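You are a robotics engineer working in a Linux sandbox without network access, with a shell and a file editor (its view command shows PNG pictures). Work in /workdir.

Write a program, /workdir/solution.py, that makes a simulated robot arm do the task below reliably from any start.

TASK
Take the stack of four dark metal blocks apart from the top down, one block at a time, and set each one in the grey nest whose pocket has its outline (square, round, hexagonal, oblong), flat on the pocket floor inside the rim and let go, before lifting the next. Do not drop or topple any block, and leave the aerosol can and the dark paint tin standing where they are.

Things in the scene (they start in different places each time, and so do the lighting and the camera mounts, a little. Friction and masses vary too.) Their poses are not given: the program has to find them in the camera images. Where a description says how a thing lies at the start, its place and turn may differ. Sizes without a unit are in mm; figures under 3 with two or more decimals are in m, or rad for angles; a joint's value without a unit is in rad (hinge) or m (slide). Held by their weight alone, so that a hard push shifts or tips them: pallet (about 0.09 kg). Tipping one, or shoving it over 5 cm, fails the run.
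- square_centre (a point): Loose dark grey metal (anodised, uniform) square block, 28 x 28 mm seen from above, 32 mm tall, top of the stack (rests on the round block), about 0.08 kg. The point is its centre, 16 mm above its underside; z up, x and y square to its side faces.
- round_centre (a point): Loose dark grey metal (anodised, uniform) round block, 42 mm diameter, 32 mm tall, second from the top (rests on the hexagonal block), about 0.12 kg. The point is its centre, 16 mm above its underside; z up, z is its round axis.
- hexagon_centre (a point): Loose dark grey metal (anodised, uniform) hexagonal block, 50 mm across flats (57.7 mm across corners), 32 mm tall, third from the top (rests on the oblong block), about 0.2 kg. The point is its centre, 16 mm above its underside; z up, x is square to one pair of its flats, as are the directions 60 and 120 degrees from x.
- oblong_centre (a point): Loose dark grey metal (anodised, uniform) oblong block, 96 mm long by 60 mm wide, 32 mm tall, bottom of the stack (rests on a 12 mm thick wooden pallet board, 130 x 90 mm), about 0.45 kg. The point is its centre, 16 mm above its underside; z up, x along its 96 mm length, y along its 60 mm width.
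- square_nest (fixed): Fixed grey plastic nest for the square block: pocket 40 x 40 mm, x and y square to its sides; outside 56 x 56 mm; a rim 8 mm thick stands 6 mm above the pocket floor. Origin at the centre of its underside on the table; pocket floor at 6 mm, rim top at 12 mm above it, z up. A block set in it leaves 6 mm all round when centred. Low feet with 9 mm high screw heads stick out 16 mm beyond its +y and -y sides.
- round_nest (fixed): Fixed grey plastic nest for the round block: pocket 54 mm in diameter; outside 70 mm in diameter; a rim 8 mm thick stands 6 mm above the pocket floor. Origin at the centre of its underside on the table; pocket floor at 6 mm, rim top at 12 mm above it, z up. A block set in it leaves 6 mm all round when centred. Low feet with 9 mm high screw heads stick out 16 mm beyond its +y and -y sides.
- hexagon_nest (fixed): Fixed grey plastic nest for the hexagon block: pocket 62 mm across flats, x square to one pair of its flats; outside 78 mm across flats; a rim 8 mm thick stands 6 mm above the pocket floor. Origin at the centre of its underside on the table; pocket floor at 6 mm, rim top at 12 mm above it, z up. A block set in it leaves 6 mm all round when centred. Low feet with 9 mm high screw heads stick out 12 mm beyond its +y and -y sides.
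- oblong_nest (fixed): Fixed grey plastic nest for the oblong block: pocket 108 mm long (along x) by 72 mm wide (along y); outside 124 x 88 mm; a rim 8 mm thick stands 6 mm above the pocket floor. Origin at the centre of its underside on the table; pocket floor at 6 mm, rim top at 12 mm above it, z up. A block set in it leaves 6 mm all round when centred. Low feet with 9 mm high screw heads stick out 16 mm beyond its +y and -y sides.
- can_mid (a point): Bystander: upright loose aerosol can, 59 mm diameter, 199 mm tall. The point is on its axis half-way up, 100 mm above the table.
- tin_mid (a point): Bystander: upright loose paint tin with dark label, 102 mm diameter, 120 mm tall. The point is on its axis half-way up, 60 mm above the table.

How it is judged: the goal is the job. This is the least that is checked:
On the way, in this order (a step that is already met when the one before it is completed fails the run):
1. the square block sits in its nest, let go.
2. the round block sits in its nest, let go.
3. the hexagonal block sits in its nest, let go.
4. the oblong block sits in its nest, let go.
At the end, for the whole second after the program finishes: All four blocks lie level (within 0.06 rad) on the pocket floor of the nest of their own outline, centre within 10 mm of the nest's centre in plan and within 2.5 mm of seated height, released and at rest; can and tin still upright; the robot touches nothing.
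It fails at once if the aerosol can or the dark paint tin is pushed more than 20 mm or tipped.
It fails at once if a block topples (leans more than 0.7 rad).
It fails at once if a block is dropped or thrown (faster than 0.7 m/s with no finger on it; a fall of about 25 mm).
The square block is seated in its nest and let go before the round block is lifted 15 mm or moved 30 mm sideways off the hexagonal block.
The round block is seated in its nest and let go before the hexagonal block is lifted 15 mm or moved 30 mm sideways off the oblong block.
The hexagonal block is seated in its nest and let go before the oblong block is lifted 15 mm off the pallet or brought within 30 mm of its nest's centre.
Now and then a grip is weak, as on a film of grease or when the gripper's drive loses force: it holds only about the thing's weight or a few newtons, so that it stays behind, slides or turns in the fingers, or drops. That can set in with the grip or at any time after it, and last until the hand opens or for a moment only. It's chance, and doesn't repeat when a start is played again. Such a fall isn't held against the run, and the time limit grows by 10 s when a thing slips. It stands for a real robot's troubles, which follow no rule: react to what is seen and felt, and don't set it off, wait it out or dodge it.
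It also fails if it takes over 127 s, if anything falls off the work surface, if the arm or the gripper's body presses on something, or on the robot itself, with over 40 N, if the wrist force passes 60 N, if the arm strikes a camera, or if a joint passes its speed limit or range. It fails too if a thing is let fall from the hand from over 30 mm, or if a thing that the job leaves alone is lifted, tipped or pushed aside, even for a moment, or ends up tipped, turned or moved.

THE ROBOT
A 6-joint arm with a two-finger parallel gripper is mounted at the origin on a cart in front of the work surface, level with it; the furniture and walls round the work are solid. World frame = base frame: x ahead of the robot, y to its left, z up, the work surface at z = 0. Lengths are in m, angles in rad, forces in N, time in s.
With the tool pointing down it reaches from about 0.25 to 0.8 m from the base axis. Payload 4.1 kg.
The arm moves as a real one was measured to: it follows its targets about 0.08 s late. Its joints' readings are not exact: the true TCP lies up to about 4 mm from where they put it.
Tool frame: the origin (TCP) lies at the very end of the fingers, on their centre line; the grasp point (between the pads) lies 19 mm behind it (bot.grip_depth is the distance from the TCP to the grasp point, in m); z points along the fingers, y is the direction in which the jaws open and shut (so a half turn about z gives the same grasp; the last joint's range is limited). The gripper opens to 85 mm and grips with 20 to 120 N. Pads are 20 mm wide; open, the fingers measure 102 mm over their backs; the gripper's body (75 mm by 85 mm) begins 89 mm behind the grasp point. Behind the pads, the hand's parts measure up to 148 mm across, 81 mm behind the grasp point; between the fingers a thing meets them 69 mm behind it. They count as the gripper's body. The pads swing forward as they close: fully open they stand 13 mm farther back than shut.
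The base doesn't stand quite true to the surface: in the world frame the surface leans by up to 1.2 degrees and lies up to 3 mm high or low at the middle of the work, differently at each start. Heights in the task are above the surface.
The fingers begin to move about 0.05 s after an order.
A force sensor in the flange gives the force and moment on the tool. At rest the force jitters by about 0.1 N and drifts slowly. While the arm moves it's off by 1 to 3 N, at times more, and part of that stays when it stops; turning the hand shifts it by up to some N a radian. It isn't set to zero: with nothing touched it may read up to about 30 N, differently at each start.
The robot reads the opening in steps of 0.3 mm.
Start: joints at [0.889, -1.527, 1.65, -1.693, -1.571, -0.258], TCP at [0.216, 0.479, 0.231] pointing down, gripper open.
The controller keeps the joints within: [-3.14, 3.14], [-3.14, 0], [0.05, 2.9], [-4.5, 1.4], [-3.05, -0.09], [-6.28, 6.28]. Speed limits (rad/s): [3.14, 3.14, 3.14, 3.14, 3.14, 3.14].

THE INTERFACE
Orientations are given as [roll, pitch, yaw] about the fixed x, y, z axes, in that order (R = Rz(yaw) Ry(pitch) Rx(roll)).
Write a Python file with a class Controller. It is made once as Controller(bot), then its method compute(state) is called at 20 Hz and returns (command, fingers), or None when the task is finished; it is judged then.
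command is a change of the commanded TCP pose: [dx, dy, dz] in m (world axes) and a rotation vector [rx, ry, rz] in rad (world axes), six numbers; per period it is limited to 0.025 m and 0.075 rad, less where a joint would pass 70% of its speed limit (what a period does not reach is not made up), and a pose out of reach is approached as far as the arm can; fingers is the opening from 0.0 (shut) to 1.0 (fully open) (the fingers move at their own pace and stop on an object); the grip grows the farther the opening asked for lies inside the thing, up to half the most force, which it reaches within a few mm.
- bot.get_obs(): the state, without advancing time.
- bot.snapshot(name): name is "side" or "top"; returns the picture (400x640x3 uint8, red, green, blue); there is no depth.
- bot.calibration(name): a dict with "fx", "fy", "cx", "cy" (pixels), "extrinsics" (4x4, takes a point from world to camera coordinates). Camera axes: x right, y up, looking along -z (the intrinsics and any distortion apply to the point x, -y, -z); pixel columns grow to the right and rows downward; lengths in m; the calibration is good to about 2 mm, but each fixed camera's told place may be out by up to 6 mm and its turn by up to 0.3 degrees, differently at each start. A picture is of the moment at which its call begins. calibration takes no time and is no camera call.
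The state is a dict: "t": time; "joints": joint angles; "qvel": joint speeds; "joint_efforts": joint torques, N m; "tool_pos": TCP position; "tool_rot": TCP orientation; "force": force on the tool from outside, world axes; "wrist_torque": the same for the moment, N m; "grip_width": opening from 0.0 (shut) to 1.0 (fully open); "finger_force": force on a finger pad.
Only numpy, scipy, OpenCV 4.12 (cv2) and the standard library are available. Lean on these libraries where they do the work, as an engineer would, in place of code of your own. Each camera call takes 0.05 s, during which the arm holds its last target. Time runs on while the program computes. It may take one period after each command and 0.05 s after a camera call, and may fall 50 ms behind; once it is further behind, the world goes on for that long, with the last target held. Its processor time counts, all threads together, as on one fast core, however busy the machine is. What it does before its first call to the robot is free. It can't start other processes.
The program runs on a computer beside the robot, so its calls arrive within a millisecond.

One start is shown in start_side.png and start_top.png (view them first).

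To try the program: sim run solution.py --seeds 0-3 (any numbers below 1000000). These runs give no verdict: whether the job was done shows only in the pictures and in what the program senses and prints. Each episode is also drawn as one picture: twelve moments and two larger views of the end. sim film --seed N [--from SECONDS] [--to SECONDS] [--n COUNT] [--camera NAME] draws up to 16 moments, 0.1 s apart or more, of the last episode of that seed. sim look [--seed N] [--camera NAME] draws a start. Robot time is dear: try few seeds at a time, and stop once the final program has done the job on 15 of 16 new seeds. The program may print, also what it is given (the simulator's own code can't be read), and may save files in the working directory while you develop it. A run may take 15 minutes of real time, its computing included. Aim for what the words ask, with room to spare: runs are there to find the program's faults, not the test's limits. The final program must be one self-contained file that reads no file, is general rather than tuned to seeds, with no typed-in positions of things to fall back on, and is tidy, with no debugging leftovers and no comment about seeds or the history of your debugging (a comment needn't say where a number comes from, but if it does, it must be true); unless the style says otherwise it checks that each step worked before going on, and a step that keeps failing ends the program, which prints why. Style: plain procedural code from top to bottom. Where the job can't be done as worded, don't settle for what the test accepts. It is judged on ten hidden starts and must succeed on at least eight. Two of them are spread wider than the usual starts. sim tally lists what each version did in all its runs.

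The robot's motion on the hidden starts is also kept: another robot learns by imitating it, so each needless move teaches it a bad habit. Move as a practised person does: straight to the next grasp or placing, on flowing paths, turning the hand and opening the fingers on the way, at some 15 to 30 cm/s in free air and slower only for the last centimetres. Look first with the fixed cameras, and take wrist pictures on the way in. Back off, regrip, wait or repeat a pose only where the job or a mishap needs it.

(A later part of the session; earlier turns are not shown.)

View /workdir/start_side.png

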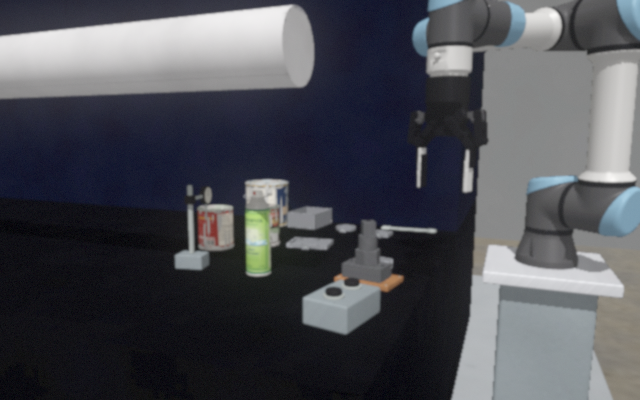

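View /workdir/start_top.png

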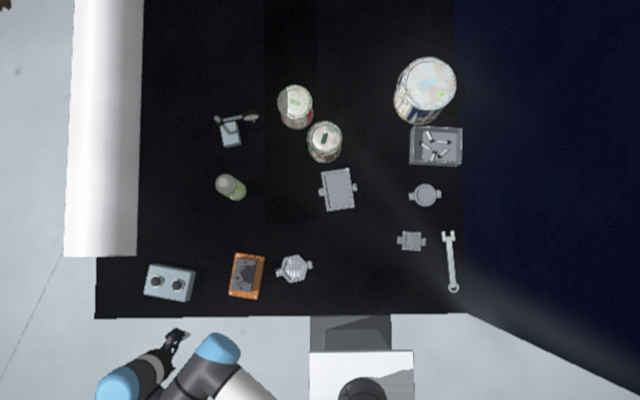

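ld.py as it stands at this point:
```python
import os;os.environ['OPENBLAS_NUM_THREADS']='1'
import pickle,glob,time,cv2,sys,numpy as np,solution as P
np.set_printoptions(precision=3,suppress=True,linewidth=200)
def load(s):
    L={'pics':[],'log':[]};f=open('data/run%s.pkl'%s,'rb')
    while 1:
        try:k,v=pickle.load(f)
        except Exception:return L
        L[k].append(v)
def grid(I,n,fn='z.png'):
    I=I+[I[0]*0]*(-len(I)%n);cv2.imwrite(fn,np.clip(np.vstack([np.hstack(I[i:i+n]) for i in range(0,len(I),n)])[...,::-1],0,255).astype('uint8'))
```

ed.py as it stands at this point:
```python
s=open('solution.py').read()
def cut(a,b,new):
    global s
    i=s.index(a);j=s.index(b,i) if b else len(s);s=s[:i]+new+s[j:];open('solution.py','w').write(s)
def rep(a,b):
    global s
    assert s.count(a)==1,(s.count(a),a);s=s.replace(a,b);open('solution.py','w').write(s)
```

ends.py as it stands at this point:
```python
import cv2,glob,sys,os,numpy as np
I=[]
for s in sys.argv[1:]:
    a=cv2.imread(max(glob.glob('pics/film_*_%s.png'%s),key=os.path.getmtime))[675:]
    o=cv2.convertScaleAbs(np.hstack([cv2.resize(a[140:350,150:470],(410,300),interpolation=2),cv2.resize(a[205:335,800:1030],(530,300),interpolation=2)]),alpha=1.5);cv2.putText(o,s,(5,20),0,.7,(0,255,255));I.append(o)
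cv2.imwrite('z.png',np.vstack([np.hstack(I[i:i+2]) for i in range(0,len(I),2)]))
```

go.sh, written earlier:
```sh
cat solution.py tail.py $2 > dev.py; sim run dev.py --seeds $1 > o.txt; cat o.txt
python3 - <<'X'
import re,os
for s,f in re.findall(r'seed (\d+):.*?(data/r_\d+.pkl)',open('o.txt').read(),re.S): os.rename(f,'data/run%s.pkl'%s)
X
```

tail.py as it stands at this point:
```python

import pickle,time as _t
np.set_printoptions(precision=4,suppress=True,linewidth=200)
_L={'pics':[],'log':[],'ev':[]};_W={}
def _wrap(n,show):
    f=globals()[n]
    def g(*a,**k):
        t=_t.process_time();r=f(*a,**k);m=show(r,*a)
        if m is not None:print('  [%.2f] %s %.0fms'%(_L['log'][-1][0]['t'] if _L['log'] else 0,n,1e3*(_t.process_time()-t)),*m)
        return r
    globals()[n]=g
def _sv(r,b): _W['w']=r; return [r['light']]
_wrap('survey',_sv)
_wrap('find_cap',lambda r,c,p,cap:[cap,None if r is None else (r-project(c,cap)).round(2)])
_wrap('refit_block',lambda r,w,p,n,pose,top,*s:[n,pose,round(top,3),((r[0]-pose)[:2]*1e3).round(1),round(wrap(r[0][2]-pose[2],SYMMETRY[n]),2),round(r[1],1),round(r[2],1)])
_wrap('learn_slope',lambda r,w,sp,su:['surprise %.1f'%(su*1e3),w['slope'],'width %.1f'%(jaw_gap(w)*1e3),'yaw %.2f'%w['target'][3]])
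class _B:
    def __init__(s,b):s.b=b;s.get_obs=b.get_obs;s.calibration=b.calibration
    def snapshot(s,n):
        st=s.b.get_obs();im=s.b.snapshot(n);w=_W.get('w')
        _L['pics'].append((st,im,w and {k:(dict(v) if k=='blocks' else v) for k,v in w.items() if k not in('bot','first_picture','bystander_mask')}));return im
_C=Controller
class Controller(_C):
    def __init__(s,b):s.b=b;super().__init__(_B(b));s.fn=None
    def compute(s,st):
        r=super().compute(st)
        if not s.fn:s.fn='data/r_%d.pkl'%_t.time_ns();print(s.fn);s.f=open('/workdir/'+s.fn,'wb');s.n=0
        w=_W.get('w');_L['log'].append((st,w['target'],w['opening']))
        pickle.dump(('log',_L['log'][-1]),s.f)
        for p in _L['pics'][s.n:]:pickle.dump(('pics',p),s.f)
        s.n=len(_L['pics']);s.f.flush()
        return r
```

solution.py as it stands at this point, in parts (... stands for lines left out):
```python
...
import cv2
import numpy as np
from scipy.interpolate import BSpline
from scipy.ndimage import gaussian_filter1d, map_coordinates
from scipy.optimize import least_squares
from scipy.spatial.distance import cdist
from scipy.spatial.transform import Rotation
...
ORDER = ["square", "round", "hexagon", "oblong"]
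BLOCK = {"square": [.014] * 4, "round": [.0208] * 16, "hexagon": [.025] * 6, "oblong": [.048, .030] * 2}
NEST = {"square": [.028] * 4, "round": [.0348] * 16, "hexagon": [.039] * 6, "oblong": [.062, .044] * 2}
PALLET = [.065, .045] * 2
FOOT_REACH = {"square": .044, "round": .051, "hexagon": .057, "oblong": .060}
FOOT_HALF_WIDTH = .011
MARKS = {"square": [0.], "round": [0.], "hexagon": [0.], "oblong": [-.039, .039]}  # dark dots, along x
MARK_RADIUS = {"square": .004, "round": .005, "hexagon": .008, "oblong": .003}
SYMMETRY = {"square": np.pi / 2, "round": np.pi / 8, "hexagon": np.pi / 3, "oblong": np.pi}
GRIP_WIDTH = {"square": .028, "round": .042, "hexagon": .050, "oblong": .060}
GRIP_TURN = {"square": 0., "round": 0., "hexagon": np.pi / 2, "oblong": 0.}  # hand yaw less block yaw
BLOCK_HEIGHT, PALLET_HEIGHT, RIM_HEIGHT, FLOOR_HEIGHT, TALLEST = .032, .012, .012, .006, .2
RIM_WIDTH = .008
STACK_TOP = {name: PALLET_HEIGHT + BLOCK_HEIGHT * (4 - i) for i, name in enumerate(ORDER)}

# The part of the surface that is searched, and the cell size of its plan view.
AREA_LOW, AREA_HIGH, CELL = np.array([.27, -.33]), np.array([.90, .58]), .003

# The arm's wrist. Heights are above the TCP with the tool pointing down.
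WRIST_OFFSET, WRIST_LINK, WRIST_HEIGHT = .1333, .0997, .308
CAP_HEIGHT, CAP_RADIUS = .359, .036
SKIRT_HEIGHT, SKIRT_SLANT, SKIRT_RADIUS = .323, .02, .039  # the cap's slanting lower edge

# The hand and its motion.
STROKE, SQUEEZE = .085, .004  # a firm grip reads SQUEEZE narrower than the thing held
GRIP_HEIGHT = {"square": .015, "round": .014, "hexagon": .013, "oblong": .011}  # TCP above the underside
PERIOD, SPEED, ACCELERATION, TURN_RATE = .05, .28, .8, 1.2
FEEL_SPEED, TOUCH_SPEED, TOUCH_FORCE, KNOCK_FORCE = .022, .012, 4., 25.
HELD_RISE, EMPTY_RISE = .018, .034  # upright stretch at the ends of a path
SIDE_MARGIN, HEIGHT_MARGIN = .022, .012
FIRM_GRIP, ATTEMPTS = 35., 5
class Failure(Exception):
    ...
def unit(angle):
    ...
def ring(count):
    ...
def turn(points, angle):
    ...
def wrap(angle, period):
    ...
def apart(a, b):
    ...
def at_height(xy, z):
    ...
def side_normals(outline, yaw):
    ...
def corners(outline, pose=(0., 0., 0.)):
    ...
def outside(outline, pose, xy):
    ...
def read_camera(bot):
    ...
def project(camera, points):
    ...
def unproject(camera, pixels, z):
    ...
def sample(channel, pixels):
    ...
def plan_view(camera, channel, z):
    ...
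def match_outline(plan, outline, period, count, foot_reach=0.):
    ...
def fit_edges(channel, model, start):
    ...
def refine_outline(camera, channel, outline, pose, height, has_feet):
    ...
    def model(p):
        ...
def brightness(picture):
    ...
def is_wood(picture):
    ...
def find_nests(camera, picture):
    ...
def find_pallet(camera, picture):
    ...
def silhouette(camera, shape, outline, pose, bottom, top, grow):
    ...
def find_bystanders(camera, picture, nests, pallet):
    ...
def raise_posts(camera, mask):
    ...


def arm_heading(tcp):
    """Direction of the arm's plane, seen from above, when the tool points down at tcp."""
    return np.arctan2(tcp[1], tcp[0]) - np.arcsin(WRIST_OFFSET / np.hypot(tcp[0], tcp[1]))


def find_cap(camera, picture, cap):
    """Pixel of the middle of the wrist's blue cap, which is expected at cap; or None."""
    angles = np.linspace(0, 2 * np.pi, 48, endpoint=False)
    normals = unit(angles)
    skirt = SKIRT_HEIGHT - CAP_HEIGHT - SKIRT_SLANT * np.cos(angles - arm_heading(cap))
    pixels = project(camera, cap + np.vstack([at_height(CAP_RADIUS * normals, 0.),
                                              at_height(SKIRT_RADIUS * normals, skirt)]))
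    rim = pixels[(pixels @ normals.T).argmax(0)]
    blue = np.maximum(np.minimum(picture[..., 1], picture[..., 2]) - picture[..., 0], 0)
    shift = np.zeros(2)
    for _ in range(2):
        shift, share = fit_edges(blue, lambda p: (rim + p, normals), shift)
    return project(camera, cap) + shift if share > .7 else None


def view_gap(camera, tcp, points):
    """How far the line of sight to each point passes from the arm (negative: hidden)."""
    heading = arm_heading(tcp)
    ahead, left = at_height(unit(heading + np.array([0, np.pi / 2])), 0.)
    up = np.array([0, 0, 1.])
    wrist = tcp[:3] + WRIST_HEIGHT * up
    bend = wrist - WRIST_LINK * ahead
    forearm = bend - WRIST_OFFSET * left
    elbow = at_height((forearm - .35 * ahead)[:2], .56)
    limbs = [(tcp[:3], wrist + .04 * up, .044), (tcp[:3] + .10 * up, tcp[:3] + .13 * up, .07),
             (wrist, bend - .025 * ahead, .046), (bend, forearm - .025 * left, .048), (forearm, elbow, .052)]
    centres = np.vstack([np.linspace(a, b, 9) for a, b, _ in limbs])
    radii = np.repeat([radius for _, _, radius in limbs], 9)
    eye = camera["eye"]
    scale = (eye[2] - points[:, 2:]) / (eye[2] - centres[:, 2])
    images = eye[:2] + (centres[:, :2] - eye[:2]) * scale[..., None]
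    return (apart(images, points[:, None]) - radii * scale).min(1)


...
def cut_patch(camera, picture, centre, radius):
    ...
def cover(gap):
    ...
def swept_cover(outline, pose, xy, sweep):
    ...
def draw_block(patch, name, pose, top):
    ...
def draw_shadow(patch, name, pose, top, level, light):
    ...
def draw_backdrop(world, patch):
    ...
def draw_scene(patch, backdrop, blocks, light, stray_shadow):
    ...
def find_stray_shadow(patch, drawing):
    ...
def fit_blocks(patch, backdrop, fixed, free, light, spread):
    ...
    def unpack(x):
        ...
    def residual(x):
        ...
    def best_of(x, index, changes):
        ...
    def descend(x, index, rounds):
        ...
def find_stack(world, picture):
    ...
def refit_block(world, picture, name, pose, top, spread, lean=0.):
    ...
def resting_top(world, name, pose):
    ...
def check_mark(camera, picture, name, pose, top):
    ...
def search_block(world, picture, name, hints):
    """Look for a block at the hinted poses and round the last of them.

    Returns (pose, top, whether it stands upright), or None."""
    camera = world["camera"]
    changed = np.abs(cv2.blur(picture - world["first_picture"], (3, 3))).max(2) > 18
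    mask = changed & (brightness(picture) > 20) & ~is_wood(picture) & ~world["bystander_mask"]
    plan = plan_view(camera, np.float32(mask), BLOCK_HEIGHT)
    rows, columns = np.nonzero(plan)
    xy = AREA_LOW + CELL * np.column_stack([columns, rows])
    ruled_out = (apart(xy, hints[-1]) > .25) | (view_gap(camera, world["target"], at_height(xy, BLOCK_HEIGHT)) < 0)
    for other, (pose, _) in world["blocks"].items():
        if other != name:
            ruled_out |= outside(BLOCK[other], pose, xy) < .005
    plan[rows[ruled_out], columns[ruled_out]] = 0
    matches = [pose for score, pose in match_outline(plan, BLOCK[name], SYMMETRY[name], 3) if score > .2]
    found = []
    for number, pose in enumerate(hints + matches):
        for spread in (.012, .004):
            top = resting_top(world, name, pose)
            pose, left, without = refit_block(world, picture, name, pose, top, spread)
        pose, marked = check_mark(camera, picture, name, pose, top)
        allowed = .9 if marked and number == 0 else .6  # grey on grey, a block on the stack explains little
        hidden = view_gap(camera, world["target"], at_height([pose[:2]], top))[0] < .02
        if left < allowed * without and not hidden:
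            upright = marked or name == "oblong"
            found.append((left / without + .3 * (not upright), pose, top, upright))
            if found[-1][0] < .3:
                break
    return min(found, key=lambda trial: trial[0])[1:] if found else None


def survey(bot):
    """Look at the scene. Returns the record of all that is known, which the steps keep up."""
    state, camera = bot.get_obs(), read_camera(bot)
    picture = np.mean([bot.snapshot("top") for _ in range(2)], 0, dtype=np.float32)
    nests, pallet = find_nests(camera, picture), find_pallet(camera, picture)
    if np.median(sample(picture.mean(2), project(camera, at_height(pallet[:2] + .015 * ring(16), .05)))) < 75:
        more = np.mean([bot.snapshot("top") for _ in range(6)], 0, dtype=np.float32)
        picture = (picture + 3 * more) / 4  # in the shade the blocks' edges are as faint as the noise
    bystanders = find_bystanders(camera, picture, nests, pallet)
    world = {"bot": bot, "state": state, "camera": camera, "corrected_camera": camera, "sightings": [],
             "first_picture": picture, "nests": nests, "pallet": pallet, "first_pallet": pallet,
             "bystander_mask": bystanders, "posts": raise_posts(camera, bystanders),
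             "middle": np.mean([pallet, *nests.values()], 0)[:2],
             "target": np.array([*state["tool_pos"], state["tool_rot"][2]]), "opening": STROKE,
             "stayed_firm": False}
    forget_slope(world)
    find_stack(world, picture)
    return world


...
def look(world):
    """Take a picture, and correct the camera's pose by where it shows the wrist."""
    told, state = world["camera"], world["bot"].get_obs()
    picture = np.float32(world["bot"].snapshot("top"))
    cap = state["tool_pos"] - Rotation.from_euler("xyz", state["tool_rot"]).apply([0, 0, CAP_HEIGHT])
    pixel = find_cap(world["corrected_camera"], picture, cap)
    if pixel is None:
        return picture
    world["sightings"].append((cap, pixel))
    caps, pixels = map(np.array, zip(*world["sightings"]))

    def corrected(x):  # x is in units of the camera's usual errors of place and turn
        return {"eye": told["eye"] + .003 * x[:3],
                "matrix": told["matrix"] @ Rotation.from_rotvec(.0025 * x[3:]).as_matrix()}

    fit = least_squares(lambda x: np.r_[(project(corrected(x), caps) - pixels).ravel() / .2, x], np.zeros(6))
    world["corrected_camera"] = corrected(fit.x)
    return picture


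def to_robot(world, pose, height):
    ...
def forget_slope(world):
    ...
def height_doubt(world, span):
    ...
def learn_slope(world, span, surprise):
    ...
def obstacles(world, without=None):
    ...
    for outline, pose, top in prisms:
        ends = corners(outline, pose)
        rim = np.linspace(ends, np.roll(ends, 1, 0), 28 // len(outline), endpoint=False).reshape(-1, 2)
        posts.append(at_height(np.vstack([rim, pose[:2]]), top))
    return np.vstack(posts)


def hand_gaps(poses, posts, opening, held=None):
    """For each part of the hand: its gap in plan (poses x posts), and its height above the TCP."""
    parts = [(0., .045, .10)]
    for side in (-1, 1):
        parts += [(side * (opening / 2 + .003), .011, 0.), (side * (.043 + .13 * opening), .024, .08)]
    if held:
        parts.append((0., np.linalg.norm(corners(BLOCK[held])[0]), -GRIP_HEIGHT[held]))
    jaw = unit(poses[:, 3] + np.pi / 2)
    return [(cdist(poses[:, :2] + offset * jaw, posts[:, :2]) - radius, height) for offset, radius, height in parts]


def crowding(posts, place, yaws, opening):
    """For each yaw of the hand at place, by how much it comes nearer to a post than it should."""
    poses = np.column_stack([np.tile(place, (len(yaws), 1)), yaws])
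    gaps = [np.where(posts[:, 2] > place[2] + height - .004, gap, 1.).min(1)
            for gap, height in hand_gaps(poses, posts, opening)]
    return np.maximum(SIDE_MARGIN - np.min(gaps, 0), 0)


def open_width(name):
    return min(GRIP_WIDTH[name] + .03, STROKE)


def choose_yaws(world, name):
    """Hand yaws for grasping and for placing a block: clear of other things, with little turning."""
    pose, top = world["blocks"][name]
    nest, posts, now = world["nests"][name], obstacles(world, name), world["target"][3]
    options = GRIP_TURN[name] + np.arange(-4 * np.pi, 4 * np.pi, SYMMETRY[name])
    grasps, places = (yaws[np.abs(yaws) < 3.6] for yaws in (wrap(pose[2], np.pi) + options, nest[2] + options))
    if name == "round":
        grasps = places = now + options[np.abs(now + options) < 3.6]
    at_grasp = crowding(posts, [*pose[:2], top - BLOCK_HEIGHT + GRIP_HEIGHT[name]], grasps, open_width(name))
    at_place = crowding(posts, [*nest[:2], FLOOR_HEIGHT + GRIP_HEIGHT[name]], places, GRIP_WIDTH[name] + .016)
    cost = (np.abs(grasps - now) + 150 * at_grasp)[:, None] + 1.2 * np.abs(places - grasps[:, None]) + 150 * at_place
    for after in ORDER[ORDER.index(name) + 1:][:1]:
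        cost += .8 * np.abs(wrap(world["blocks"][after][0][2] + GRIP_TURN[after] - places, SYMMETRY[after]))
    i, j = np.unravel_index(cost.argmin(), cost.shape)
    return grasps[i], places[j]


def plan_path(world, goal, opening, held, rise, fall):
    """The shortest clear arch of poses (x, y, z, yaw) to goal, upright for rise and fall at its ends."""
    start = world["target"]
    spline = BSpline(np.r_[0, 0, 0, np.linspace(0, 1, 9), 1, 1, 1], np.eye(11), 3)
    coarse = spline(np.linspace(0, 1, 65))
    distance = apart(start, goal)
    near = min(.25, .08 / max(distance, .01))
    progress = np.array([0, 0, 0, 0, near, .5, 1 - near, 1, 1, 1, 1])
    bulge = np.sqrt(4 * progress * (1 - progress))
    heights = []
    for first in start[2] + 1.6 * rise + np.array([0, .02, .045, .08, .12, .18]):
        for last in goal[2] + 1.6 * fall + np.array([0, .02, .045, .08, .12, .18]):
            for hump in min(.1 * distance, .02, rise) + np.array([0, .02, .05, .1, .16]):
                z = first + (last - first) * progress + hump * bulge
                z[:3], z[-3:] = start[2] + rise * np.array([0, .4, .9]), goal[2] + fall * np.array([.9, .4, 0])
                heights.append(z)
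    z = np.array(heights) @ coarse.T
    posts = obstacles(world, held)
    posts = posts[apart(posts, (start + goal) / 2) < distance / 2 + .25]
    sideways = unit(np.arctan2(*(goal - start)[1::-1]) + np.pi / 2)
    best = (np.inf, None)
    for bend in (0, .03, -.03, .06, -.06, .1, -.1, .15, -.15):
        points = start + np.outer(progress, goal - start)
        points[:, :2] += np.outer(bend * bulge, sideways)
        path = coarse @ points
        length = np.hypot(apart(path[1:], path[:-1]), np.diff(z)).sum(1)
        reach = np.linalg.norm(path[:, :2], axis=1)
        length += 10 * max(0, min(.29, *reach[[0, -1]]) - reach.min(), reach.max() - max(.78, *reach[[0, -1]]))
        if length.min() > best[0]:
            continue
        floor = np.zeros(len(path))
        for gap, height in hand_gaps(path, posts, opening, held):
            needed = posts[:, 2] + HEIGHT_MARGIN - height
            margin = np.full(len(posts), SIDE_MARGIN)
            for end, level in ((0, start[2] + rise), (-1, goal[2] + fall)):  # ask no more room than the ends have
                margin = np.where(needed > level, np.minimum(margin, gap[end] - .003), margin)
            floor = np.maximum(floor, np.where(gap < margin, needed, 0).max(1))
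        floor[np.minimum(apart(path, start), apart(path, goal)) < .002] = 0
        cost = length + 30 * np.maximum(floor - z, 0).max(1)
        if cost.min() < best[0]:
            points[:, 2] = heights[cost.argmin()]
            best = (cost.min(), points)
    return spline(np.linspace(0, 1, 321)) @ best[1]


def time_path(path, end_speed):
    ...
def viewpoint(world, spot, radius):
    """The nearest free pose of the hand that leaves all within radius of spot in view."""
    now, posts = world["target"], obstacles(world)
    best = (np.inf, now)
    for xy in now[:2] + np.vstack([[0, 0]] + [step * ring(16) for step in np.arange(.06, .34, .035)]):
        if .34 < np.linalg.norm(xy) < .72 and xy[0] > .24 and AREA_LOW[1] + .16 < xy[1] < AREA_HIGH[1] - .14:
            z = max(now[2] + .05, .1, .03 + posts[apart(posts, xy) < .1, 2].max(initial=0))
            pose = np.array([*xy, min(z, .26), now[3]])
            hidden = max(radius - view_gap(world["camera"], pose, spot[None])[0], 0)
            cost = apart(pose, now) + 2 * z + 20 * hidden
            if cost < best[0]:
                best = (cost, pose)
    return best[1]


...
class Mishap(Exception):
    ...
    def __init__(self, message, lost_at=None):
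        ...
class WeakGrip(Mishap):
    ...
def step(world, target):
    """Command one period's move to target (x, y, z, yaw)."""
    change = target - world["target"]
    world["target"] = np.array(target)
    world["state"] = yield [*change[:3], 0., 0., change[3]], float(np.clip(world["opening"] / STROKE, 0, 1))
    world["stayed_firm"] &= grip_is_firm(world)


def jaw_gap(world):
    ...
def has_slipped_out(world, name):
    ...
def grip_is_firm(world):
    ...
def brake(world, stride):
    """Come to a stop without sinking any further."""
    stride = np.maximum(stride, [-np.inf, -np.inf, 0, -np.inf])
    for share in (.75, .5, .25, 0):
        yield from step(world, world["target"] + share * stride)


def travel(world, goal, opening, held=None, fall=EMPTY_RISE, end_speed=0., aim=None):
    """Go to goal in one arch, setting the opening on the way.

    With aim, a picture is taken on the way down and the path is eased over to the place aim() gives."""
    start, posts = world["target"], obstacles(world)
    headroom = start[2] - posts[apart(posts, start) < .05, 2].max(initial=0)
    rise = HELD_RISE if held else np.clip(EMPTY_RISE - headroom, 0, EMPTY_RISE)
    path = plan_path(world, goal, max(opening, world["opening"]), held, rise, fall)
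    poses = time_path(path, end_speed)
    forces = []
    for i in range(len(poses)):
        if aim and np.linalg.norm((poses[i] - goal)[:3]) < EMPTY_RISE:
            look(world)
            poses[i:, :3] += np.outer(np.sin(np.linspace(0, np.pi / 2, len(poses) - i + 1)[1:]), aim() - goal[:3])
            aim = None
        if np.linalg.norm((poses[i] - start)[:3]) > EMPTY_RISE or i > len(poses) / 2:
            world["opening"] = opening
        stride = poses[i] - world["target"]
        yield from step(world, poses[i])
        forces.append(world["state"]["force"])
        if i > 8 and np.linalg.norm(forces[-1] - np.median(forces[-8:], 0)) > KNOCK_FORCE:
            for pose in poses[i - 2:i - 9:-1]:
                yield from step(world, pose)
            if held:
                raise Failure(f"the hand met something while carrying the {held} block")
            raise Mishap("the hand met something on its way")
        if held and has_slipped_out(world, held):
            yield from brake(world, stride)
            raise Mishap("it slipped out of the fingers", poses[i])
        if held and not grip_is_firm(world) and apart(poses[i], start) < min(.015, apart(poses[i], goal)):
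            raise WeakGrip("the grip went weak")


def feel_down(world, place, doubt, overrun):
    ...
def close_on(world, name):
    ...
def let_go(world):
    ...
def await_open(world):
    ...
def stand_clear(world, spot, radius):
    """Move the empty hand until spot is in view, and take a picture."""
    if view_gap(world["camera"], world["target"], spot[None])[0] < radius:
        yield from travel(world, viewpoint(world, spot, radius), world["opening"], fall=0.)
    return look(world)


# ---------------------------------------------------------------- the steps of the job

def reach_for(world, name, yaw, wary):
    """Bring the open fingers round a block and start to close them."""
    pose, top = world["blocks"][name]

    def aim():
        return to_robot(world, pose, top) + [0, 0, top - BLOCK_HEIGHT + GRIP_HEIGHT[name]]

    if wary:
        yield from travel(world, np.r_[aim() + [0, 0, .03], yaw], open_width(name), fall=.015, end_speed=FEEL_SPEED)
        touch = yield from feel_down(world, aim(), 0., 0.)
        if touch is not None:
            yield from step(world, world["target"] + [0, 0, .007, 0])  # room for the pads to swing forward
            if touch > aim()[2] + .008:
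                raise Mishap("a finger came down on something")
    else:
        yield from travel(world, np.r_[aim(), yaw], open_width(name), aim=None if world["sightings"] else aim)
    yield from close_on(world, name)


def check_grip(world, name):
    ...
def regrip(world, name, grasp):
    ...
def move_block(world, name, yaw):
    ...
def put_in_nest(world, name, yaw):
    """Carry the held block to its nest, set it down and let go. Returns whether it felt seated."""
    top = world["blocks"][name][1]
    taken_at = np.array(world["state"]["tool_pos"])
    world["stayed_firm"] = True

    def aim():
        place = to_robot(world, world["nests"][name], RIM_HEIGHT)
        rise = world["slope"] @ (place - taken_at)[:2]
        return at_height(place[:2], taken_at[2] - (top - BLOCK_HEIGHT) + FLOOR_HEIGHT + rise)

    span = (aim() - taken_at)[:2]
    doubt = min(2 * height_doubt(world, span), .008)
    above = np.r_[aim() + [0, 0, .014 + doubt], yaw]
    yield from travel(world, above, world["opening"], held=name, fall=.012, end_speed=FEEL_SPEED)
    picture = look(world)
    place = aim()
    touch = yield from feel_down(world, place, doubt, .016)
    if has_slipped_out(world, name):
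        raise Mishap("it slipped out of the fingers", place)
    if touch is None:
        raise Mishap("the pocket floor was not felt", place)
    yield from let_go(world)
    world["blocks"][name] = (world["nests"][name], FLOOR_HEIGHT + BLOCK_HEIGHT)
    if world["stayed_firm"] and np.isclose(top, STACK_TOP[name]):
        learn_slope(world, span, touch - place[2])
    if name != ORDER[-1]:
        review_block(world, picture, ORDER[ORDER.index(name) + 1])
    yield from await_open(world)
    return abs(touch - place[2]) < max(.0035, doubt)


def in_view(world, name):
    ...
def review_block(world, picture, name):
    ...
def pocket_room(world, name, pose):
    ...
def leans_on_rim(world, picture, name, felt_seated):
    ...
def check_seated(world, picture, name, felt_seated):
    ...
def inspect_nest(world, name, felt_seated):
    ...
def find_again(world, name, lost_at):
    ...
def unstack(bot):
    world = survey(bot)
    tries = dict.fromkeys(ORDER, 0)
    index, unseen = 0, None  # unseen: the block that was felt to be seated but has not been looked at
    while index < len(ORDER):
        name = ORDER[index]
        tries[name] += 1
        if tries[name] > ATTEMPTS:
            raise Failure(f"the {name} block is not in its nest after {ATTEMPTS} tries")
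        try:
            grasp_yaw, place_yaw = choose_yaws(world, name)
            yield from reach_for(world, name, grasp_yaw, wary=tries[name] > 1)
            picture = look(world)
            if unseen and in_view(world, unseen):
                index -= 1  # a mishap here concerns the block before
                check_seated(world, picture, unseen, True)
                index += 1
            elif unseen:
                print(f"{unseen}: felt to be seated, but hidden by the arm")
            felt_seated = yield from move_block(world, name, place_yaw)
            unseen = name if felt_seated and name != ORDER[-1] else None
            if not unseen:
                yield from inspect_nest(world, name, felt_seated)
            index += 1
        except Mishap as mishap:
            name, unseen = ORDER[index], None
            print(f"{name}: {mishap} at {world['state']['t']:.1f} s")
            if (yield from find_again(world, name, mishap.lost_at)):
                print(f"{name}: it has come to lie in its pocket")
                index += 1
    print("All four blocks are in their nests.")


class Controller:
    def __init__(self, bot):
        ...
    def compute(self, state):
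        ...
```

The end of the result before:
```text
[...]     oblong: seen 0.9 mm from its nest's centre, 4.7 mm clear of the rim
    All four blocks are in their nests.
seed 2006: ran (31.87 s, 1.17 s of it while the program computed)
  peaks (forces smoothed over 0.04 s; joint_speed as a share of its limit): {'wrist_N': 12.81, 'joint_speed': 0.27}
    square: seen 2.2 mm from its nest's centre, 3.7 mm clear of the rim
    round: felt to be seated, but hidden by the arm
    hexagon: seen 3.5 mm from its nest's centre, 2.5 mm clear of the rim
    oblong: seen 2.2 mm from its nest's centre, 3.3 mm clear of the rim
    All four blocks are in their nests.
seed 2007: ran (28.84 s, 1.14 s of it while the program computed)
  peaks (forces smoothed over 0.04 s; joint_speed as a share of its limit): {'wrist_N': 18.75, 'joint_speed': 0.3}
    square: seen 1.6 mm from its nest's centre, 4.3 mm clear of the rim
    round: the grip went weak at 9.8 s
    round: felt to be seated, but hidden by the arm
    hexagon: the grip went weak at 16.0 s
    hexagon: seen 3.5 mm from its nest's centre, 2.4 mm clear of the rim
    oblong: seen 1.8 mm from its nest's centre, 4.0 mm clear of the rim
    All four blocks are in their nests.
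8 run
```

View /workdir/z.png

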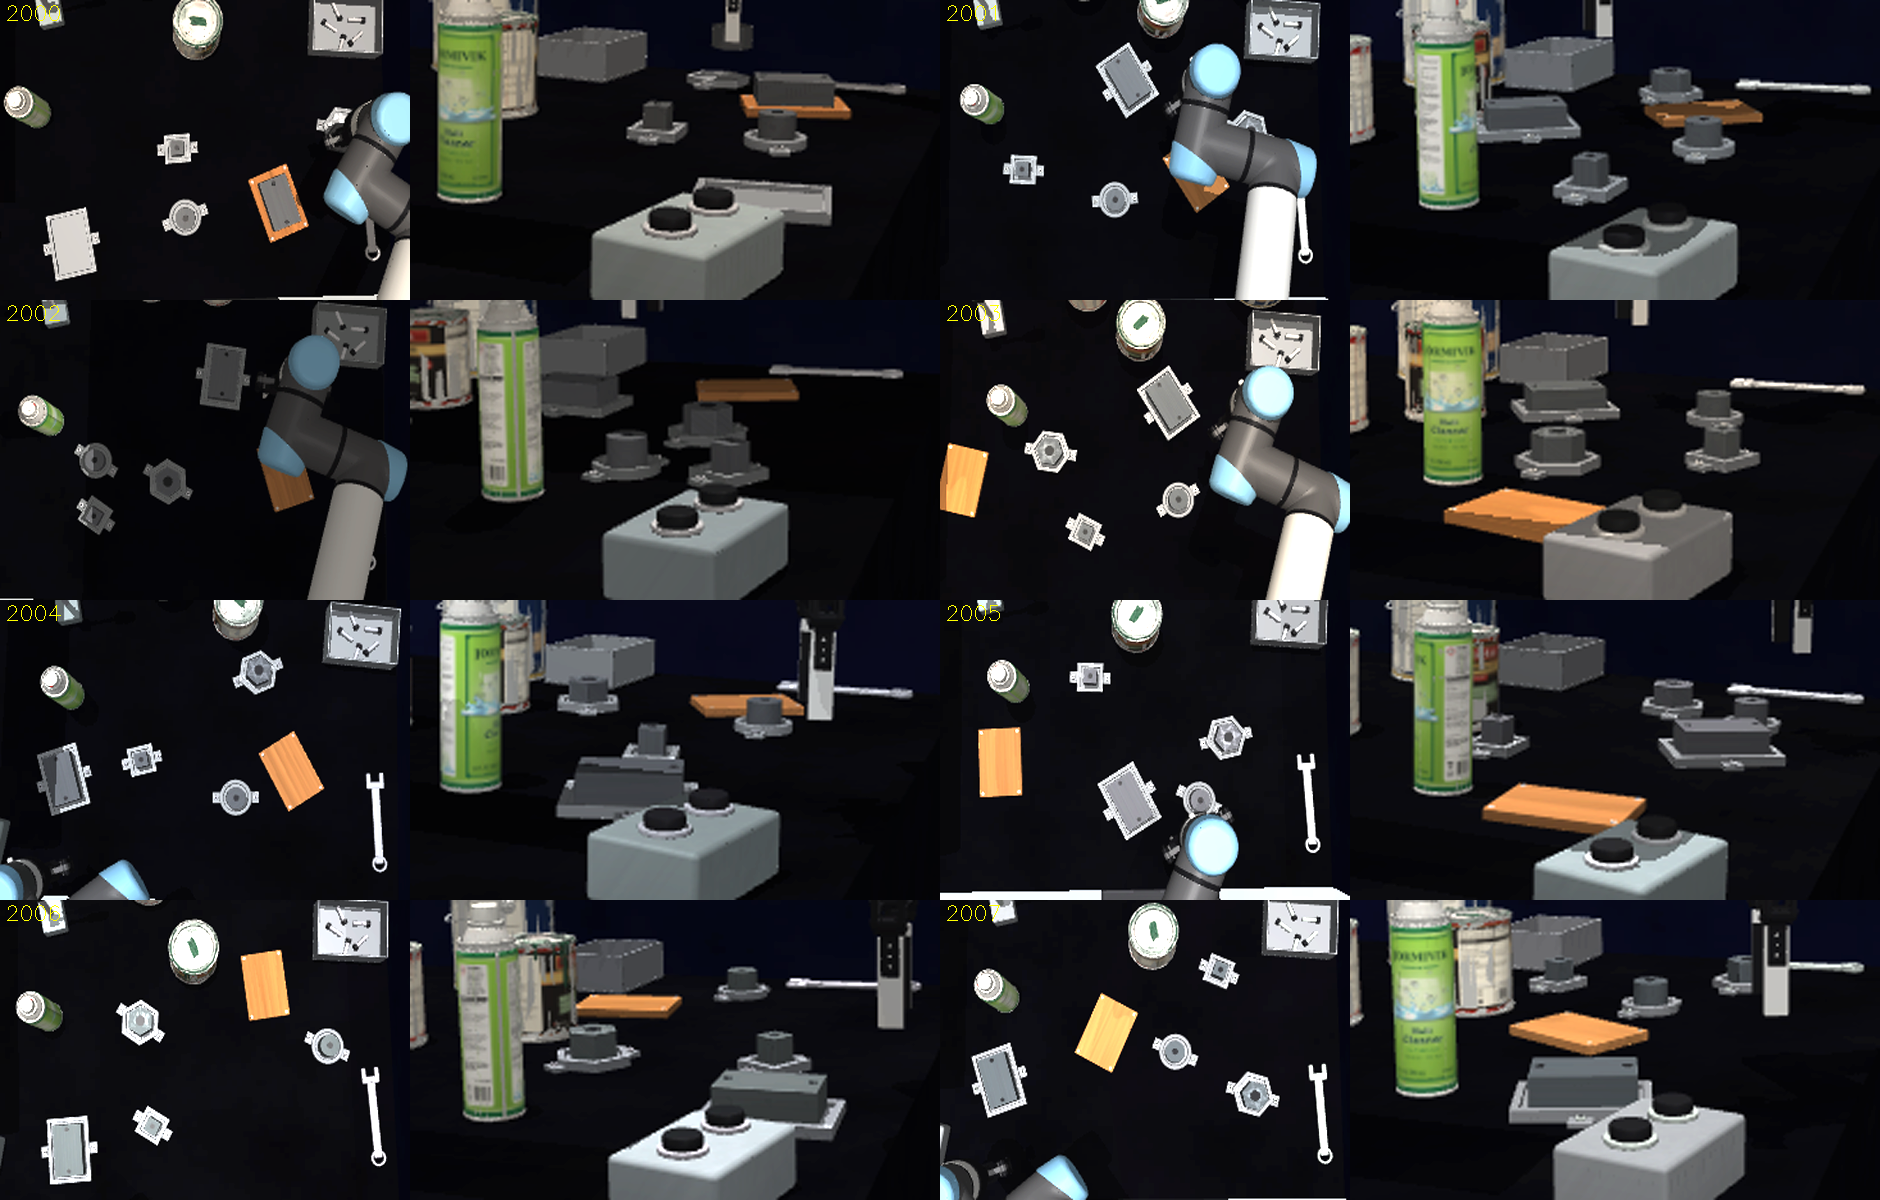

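```bash
cd /workdir; bash go.sh 2000 | head -2; cat > t13.py <<'E'
from ld import *
def F(p):
    h=P.arm_heading(p);return p[:2]-P.WRIST_LINK*P.unit(h)-P.WRIST_OFFSET*P.unit(h+np.pi/2)
for s in [2000,2,1004,577,510,5,13,0]:
    L=load(s);p=min((x[0]['tool_pos'] for x in L['log']),key=lambda p:F(p)[1]);w=L['pics'][-1][2];print(s,p,F(p).round(4),w['slope'],L['log'][-1][0]['tool_pos'],L['log'][-1][1])
w=load(2000)['pics'][-1][2];print(P.to_robot(w,w['nests']['hexagon'],.012))
for x in load(2000)['log'][-6:]:print(x[0]['tool_pos'],F(x[0]['tool_pos']),x[0]['joint_efforts'])
d=pickle.load(open('data/s009.pkl','rb'))
class B:
    def calibration(s,n):return d['cal'][n]
cam=P.read_camera(B());R=[]
for f in glob.glob('pics/look_*'):
    im=np.float32(cv2.imread(f)[...,::-1]);n=P.find_nests(cam,im);n['pallet']=P.find_pallet(cam,im)
    for k,p in n.items():
        v=int(P.project(cam,P.at_height(p[:2],0.))[1]);b=cv2.GaussianBlur(im[...,2]-im[...,0],(0,0),1.5,sigmaY=9)
        wy=P.unproject(cam,np.array([440.5+np.diff(b[v,440:500]).argmax(),v]),0.)[1];q=p-[0,wy+.329,0];R.append((round(F(q)[1],3),k,q[:2].round(3).tolist(),int(f[10:-4])+486))
for r in sorted(R)[:14]:print(r)
print([r for r in sorted(R) if r[1] in('pallet','oblong')][:4])
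E
python3 t13.py
```

```text
seed 2000: stopped at 16.17 s: the arm or the gripper's body pressed on something with over 40 N (arm forearm on machine_1_c1) (16.17 s, 0.75 s of it while the program computed)
  peaks (forces smoothed over 0.04 s; joint_speed as a share of its limit): {'wrist_N': 16.58, 'joint_speed': 0.45}
2000 [ 0.56  -0.212  0.076] [ 0.403 -0.268] [-0.004 -0.017] [ 0.56  -0.212  0.076] [ 0.575 -0.228  0.066  3.475]
2 [ 0.657 -0.193  0.039] [ 0.507 -0.265] [-0.005  0.008] [0.381 0.232 0.1  ] [ 0.38   0.234  0.1   -0.173]
1004 [ 0.656 -0.196  0.018] [ 0.505 -0.267] [0.008 0.011] [ 0.329 -0.154  0.1  ] [ 0.327 -0.155  0.1    0.073]
577 [ 0.624 -0.157  0.1  ] [ 0.476 -0.233] [0. 0.] [ 0.624 -0.154  0.1  ] [ 0.624 -0.156  0.1   -0.237]
510 [ 0.449 -0.152  0.023] [ 0.291 -0.204] [0.012 0.002] [ 0.564 -0.103  0.1  ] [ 0.564 -0.105  0.1    0.102]
5 [ 0.458 -0.195  0.04 ] [ 0.297 -0.237] [0.004 0.016] [ 0.514 -0.156  0.1  ] [ 0.513 -0.158  0.1   -0.023]
13 [ 0.595 -0.158  0.1  ] [ 0.445 -0.23 ] [-0.01   0.005] [ 0.595 -0.158  0.1  ] [ 0.594 -0.159  0.1   -0.025]
0 [ 0.541 -0.164  0.101] [ 0.388 -0.228] [0.003 0.012] [0.479 0.367 0.1  ] [ 0.478  0.369  0.1   -0.24 ]
[ 0.586 -0.24   0.004]
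[ 0.517 -0.166  0.091] [ 0.362 -0.226] [  0.667 -28.729 -22.211  -2.682   0.074  -0.103]
[ 0.526 -0.175  0.089] [ 0.37  -0.234] [  0.669 -29.931 -22.06   -2.75    0.051  -0.177]
[ 0.535 -0.185  0.087] [ 0.379 -0.243] [  0.72  -31.008 -21.833  -2.738  -0.027  -0.06 ]
[ 0.543 -0.194  0.084] [ 0.387 -0.251] [  0.784 -32.508 -21.474  -2.762   0.027  -0.059]
[ 0.552 -0.203  0.08 ] [ 0.395 -0.26 ] [  1.349 -35.29  -20.599  -2.69    0.059   0.109]
[ 0.56  -0.212  0.076] [ 0.403 -0.268] [  2.033 -38.871 -19.453  -2.656   0.106   0.22 ]
(np.float64(-0.304), 'round', [0.612, -0.249], 563)
(np.float64(-0.285), 'pallet', [0.422, -0.271], 567)
(np.float64(-0.276), 'square', [0.659, -0.207], 534)
(np.float64(-0.27), 'pallet', [0.417, -0.253], 521)
(np.float64(-0.269), 'round', [0.62, -0.203], 565)
(np.float64(-0.268), 'round', [0.642, -0.198], 524)
(np.float64(-0.267), 'round', [0.462, -0.235], 579)
(np.float64(-0.266), 'square', [0.612, -0.2], 543)
(np.float64(-0.265), 'square', [0.665, -0.192], 559)
(np.float64(-0.263), 'square', [0.609, -0.197], 533)
(np.float64(-0.26), 'hexagon', [0.452, -0.228], 532)
(np.float64(-0.256), 'round', [0.626, -0.186], 556)
(np.float64(-0.251), 'round', [0.648, -0.177], 505)
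(np.float64(-0.25), 'oblong', [0.437, -0.219], 545)
[(np.float64(-0.285), 'pallet', [0.422, -0.271], 567), (np.float64(-0.27), 'pallet', [0.417, -0.253], 521), (np.float64(-0.25), 'oblong', [0.437, -0.219], 545), (np.float64(-0.239), 'oblong', [0.588, -0.17], 560)]
```

```bash
cd /workdir; python3 - <<'E'
from ed import *
import ed,re
rep("CAP_HEIGHT, CAP_RADIUS =","WALL_ROOM = .07  # kept between the forearm's end and the wall along the right edge of the surface\nCAP_HEIGHT, CAP_RADIUS =")
rep('''def find_cap(camera, picture, cap):
    """Pixel of the middle of the wrist's blue cap, which is expected at cap; or None."""''','''def wall_tilt(tcp):
    """How far the hand must lean to the left at tcp to keep the forearm off the wall."""
    heading = arm_heading(tcp)
    forearm_y = tcp[1] - WRIST_LINK * np.sin(heading) - WRIST_OFFSET * np.cos(heading)
    return (AREA_LOW[1] + WALL_ROOM - forearm_y) / WRIST_HEIGHT


def hand_tilt(pose, pitch):
    """The hand's turn from upright: pitch about the jaws' axis, and whatever more the wall needs."""
    x, y = pitch * unit(pose[3])
    return Rotation.from_rotvec([-max(y, wall_tilt(pose)), x, 0])


def find_cap(camera, picture, cap, tilt):
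    """Pixel of the middle of the wrist's blue cap, which is expected at cap; or None."""''')
rep('''cap + np.vstack([at_height(CAP_RADIUS * normals, 0.),
                                              at_height(SKIRT_RADIUS * normals, skirt)]))''','''cap + tilt.apply(np.vstack([at_height(CAP_RADIUS * normals, 0.),
                                                         at_height(SKIRT_RADIUS * normals, skirt)])))''')
rep('picture, cap)\n    if pixel','picture, cap, hand_tilt(world["target"], world["pitch"]))\n    if pixel')
rep("def view_gap(camera, tcp","def view_gap(world, tcp")
rep("    up = np.array([0, 0, 1.])\n",'    up = hand_tilt(tcp, world["pitch"]).apply([0, 0, 1.])\n')
rep('    eye = camera["eye"]\n    scale','    eye = world["camera"]["eye"]\n    scale')
ed.s=ed.s.replace('view_gap(camera,','view_gap(world,').replace('view_gap(world["camera"],','view_gap(world,')
rep('"stayed_firm": False}','"pitch": 0., "orientation": Rotation.from_euler("z", state["tool_rot"][2]), "stayed_firm": False}')
cut("def hand_gaps","def open_width",'''def hand_gaps(poses, pitch, posts, opening, held=None):
    """For each part of the hand: its gap in plan (poses x posts), and its height above the TCP."""
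    parts = [(0., .045, .10), (0., .045, .16)]  # offset along the jaws' axis, radius, height
    for side in (-1, 1):
        parts += [(side * (opening / 2 + .003), .011, 0.), (side * (.043 + .13 * opening), .024, .08)]
    if held:
        parts.append((0., np.linalg.norm(corners(BLOCK[held])[0]), -GRIP_HEIGHT[held]))
    jaw, lean = unit(poses[:, 3] + np.pi / 2), unit(poses[:, 3]) * np.reshape(pitch, (-1, 1))
    return [(cdist(poses[:, :2] + offset * jaw + (height + .02) * lean, posts[:, :2]) - radius, height)
            for offset, radius, height in parts]


def awkwardness(posts, place, yaws, pitch, opening):
    """A cost for each yaw of the hand at place: for nearness to a post, and for tilting the block off the wall."""
    poses = np.column_stack([np.tile(place, (len(yaws), 1)), yaws])
    gaps = [np.where(posts[:, 2] > place[2] + height - .004, gap, 1.).min(1)
            for gap, height in hand_gaps(poses, pitch, posts, opening)]
    return (150 * np.maximum(SIDE_MARGIN - np.min(gaps, 0), 0)
            + 40 * np.maximum(wall_tilt(place) - pitch * np.sin(yaws), 0))


''')
cut("def choose_yaws","def plan_path",'''def choose_grasp(world, name):
    """The hand's yaws for grasping and for placing a block, and its pitch for both.

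    They keep it clear of other things with little turning."""
    pose, top = world["blocks"][name]
    nest, posts, now = world["nests"][name], obstacles(world, name), world["target"][3]
    source = at_height(pose[:2], top - BLOCK_HEIGHT + GRIP_HEIGHT[name])
    goal = at_height(nest[:2], FLOOR_HEIGHT + GRIP_HEIGHT[name])
    options = GRIP_TURN[name] + np.arange(-4 * np.pi, 4 * np.pi, SYMMETRY[name])
    grasps, places = (yaws[np.abs(yaws) < 3.6] for yaws in (wrap(pose[2], np.pi) + options, nest[2] + options))
    if name == "round":
        grasps = places = now + options[np.abs(now + options) < 3.6]
    turning = np.abs(grasps - now)[:, None] + 1.2 * np.abs(places - grasps[:, None])
    if name != ORDER[-1]:
        after = ORDER[ORDER.index(name) + 1]
        turning += .8 * np.abs(wrap(world["blocks"][after][0][2] + GRIP_TURN[after] - places, SYMMETRY[after]))
    choices = []
    for pitch in np.linspace(-.21, .21, 15) if max(wall_tilt(source), wall_tilt(goal)) > 0 else [0.]:
        cost = (turning + 5 * abs(pitch) + awkwardness(posts, source, grasps, pitch, open_width(name))[:, None]
                + awkwardness(posts, goal, places, pitch, GRIP_WIDTH[name] + .016))
        i, j = np.unravel_index(cost.argmin(), cost.shape)
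        choices.append((cost[i, j], grasps[i], places[j], pitch))
    return min(choices)[1:]


''')
rep("def plan_path(world, goal, opening","def plan_path(world, goal, pitch, opening")
rep("hand_gaps(path, posts,","hand_gaps(path, pitches, posts,")
rep("    best = (np.inf, None)\n    for bend",'    pitches = np.interp(coarse @ progress, [0, 1], [world["pitch"], pitch])\n    best = (np.inf, None)\n    for bend')
rep("def travel(world, goal, opening,","def travel(world, goal, pitch, opening,")
rep("setting the opening on the way","setting the pitch and the opening on the way")
rep("plan_path(world, goal, max(","plan_path(world, goal, pitch, max(")
rep('''    forces = []
    for i in''','''    pitches = np.interp(np.linspace(0, 1, len(poses)), [.2, .8], [world["pitch"], pitch])
    forces = []
    for i in''')
rep('''        stride = poses[i] - world["target"]
''','''        stride, world["pitch"] = poses[i] - world["target"], pitches[i]
''')
rep('viewpoint(world, spot, radius), world["opening"]','viewpoint(world, spot, radius), world["pitch"], world["opening"]')
rep('above, world["opening"], held=name, fall=.012, end','above, world["pitch"], world["opening"], held=name, fall=.012, end')
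rep("def reach_for(world, name, yaw, wary)","def reach_for(world, name, yaw, pitch, wary)")
rep("        yield from travel(world, np.r_[aim() + [0, 0, .03], yaw], open_width","        above = np.r_[aim() + [0, 0, .03], yaw]\n        yield from travel(world, above, pitch, open_width")
rep("        yield from travel(world, np.r_[aim(), yaw], open_width","        yield from travel(world, np.r_[aim(), yaw], pitch, open_width")
rep("place_yaw = choose_yaws(","place_yaw, pitch = choose_grasp(");rep("grasp_yaw, wary=","grasp_yaw, pitch, wary=")
cut('    change = target - world["target"]','    world["stayed_firm"] &=','''    orientation = hand_tilt(target, world["pitch"]) * Rotation.from_euler("z", target[3])
    spin = (orientation * world["orientation"].inv()).as_rotvec()
    spin *= .07 / max(np.linalg.norm(spin), .07)
    shift = (target - world["target"])[:3]
    world["target"], world["orientation"] = np.array(target), Rotation.from_rotvec(spin) * world["orientation"]
    world["state"] = yield [*shift, *spin], float(np.clip(world["opening"] / STROKE, 0, 1))
''')
E
sed -i 's/lambda r,c,p,cap:/lambda r,c,p,cap,t:/; s/'"'yaw %.2f'%w\['target'\]\[3\]/'yaw %.2f pitch %.2f'%(w['target'][3],w['pitch'])/" tail.py; awk 'length>120' solution.py
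for s in 2000 563 567 534; do bash go.sh $s | grep -v "find_cap\|refit\|data/\|drawn\|1 run\|survey"; done; python3 ends.py 2000 563 567 534
```

View /workdir/z.png

```text
seed 2000: ran (26.3 s, 0.95 s of it while the program computed)
  peaks (forces smoothed over 0.04 s; joint_speed as a share of its limit): {'wrist_N': 22.23, 'joint_speed': 0.45}
  printed:
      [7.61] learn_slope 0ms surprise -4.5 [-0.0074 -0.015 ] width 24.6 yaw 1.62 pitch 0.00
    square: seen 0.6 mm from its nest's centre, 5.3 mm clear of the rim
      [12.76] learn_slope 0ms surprise -0.7 [-0.0044 -0.0171] width 37.8 yaw 2.40 pitch 0.00
    round: seen 1.9 mm from its nest's centre, 4.1 mm clear of the rim
      [17.61] learn_slope 0ms surprise 0.1 [-0.004  -0.0172] width 46.3 yaw 1.42 pitch 0.12
    hexagon: seen 1.1 mm from its nest's centre, 4.9 mm clear of the rim
      [23.48] learn_slope 0ms surprise 0.5 [-0.0042 -0.0166] width 56.2 yaw 0.18 pitch 0.00
    oblong: seen 1.2 mm from its nest's centre, 4.5 mm clear of the rim
    All four blocks are in their nests.
seed 563: ran (25.93 s, 1.08 s of it while the program computed)
  peaks (forces smoothed over 0.04 s; joint_speed as a share of its limit): {'wrist_N': 20.26, 'joint_speed': 0.42}
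  printed:
      [7.28] learn_slope 0ms surprise -1.5 [ 0.0009 -0.0064] width 24.1 yaw 1.74 pitch 0.00
    square: seen 3.3 mm from its nest's centre, 2.1 mm clear of the rim
      [12.41] learn_slope 0ms surprise -1.3 [-0.0052 -0.0059] width 37.5 yaw 1.74 pitch 0.15
    round: seen 0.7 mm from its nest's centre, 5.3 mm clear of the rim
      [17.46] learn_slope 0ms surprise -0.7 [-0.0076 -0.0072] width 46.1 yaw 0.54 pitch 0.00
    hexagon: seen 1.5 mm from its nest's centre, 4.3 mm clear of the rim
      [23.11] learn_slope 0ms surprise 0.6 [-0.0078 -0.0064] width 55.9 yaw 0.34 pitch 0.00
    oblong: seen 2.8 mm from its nest's centre, 3.3 mm clear of the rim
    All four blocks are in their nests.
seed 567: ran (31.07 s, 1.02 s of it while the program computed)
  peaks (forces smoothed over 0.04 s; joint_speed as a share of its limit): {'wrist_N': 21.13, 'joint_speed': 0.28}
  printed:
      [8.63] learn_slope 0ms surprise -0.0 [-0. -0.] width 24.3 yaw 1.28 pitch 0.00
    square: seen 0.8 mm from its nest's centre, 5.0 mm clear of the rim
      [15.23] learn_slope 0ms surprise 2.1 [-0.0076  0.0051] width 37.8 yaw 1.28 pitch 0.00
    round: seen 0.7 mm from its nest's centre, 5.3 mm clear of the rim
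      [22.08] learn_slope 0ms surprise 1.1 [-0.0102  0.0065] width 46.3 yaw 0.81 pitch 0.00
    hexagon: seen 1.3 mm from its nest's centre, 4.0 mm clear of the rim
      [28.25] learn_slope 0ms surprise 0.1 [-0.0099  0.0065] width 56.2 yaw 0.27 pitch 0.00
    oblong: seen 1.8 mm from its nest's centre, 4.2 mm clear of the rim
    All four blocks are in their nests.
seed 534: ran (25.96 s, 1.16 s of it while the program computed)
  peaks (forces smoothed over 0.04 s; joint_speed as a share of its limit): {'wrist_N': 20.09, 'joint_speed': 0.24}
  printed:
      [7.03] learn_slope 0ms surprise 6.1 [ 0.0043 -0.0144] width 24.1 yaw 0.26 pitch -0.03
    square: seen 4.2 mm from its nest's centre, 3.0 mm clear of the rim
      [13.28] learn_slope 0ms surprise -2.7 [ 0.0166 -0.0094] width 37.5 yaw 0.26 pitch 0.00
    round: seen 1.8 mm from its nest's centre, 4.2 mm clear of the rim
      [18.43] learn_slope 0ms surprise -0.5 [ 0.0187 -0.009 ] width 46.1 yaw 0.31 pitch 0.00
    hexagon: felt to be seated, but hidden by the arm
      [22.98] learn_slope 0ms surprise 2.7 [ 0.0187 -0.009 ] width 55.6 yaw 0.57 pitch 0.00
    oblong: seen 1.1 mm from its nest's centre, 4.4 mm clear of the rim
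    All four blocks are in their nests.
```

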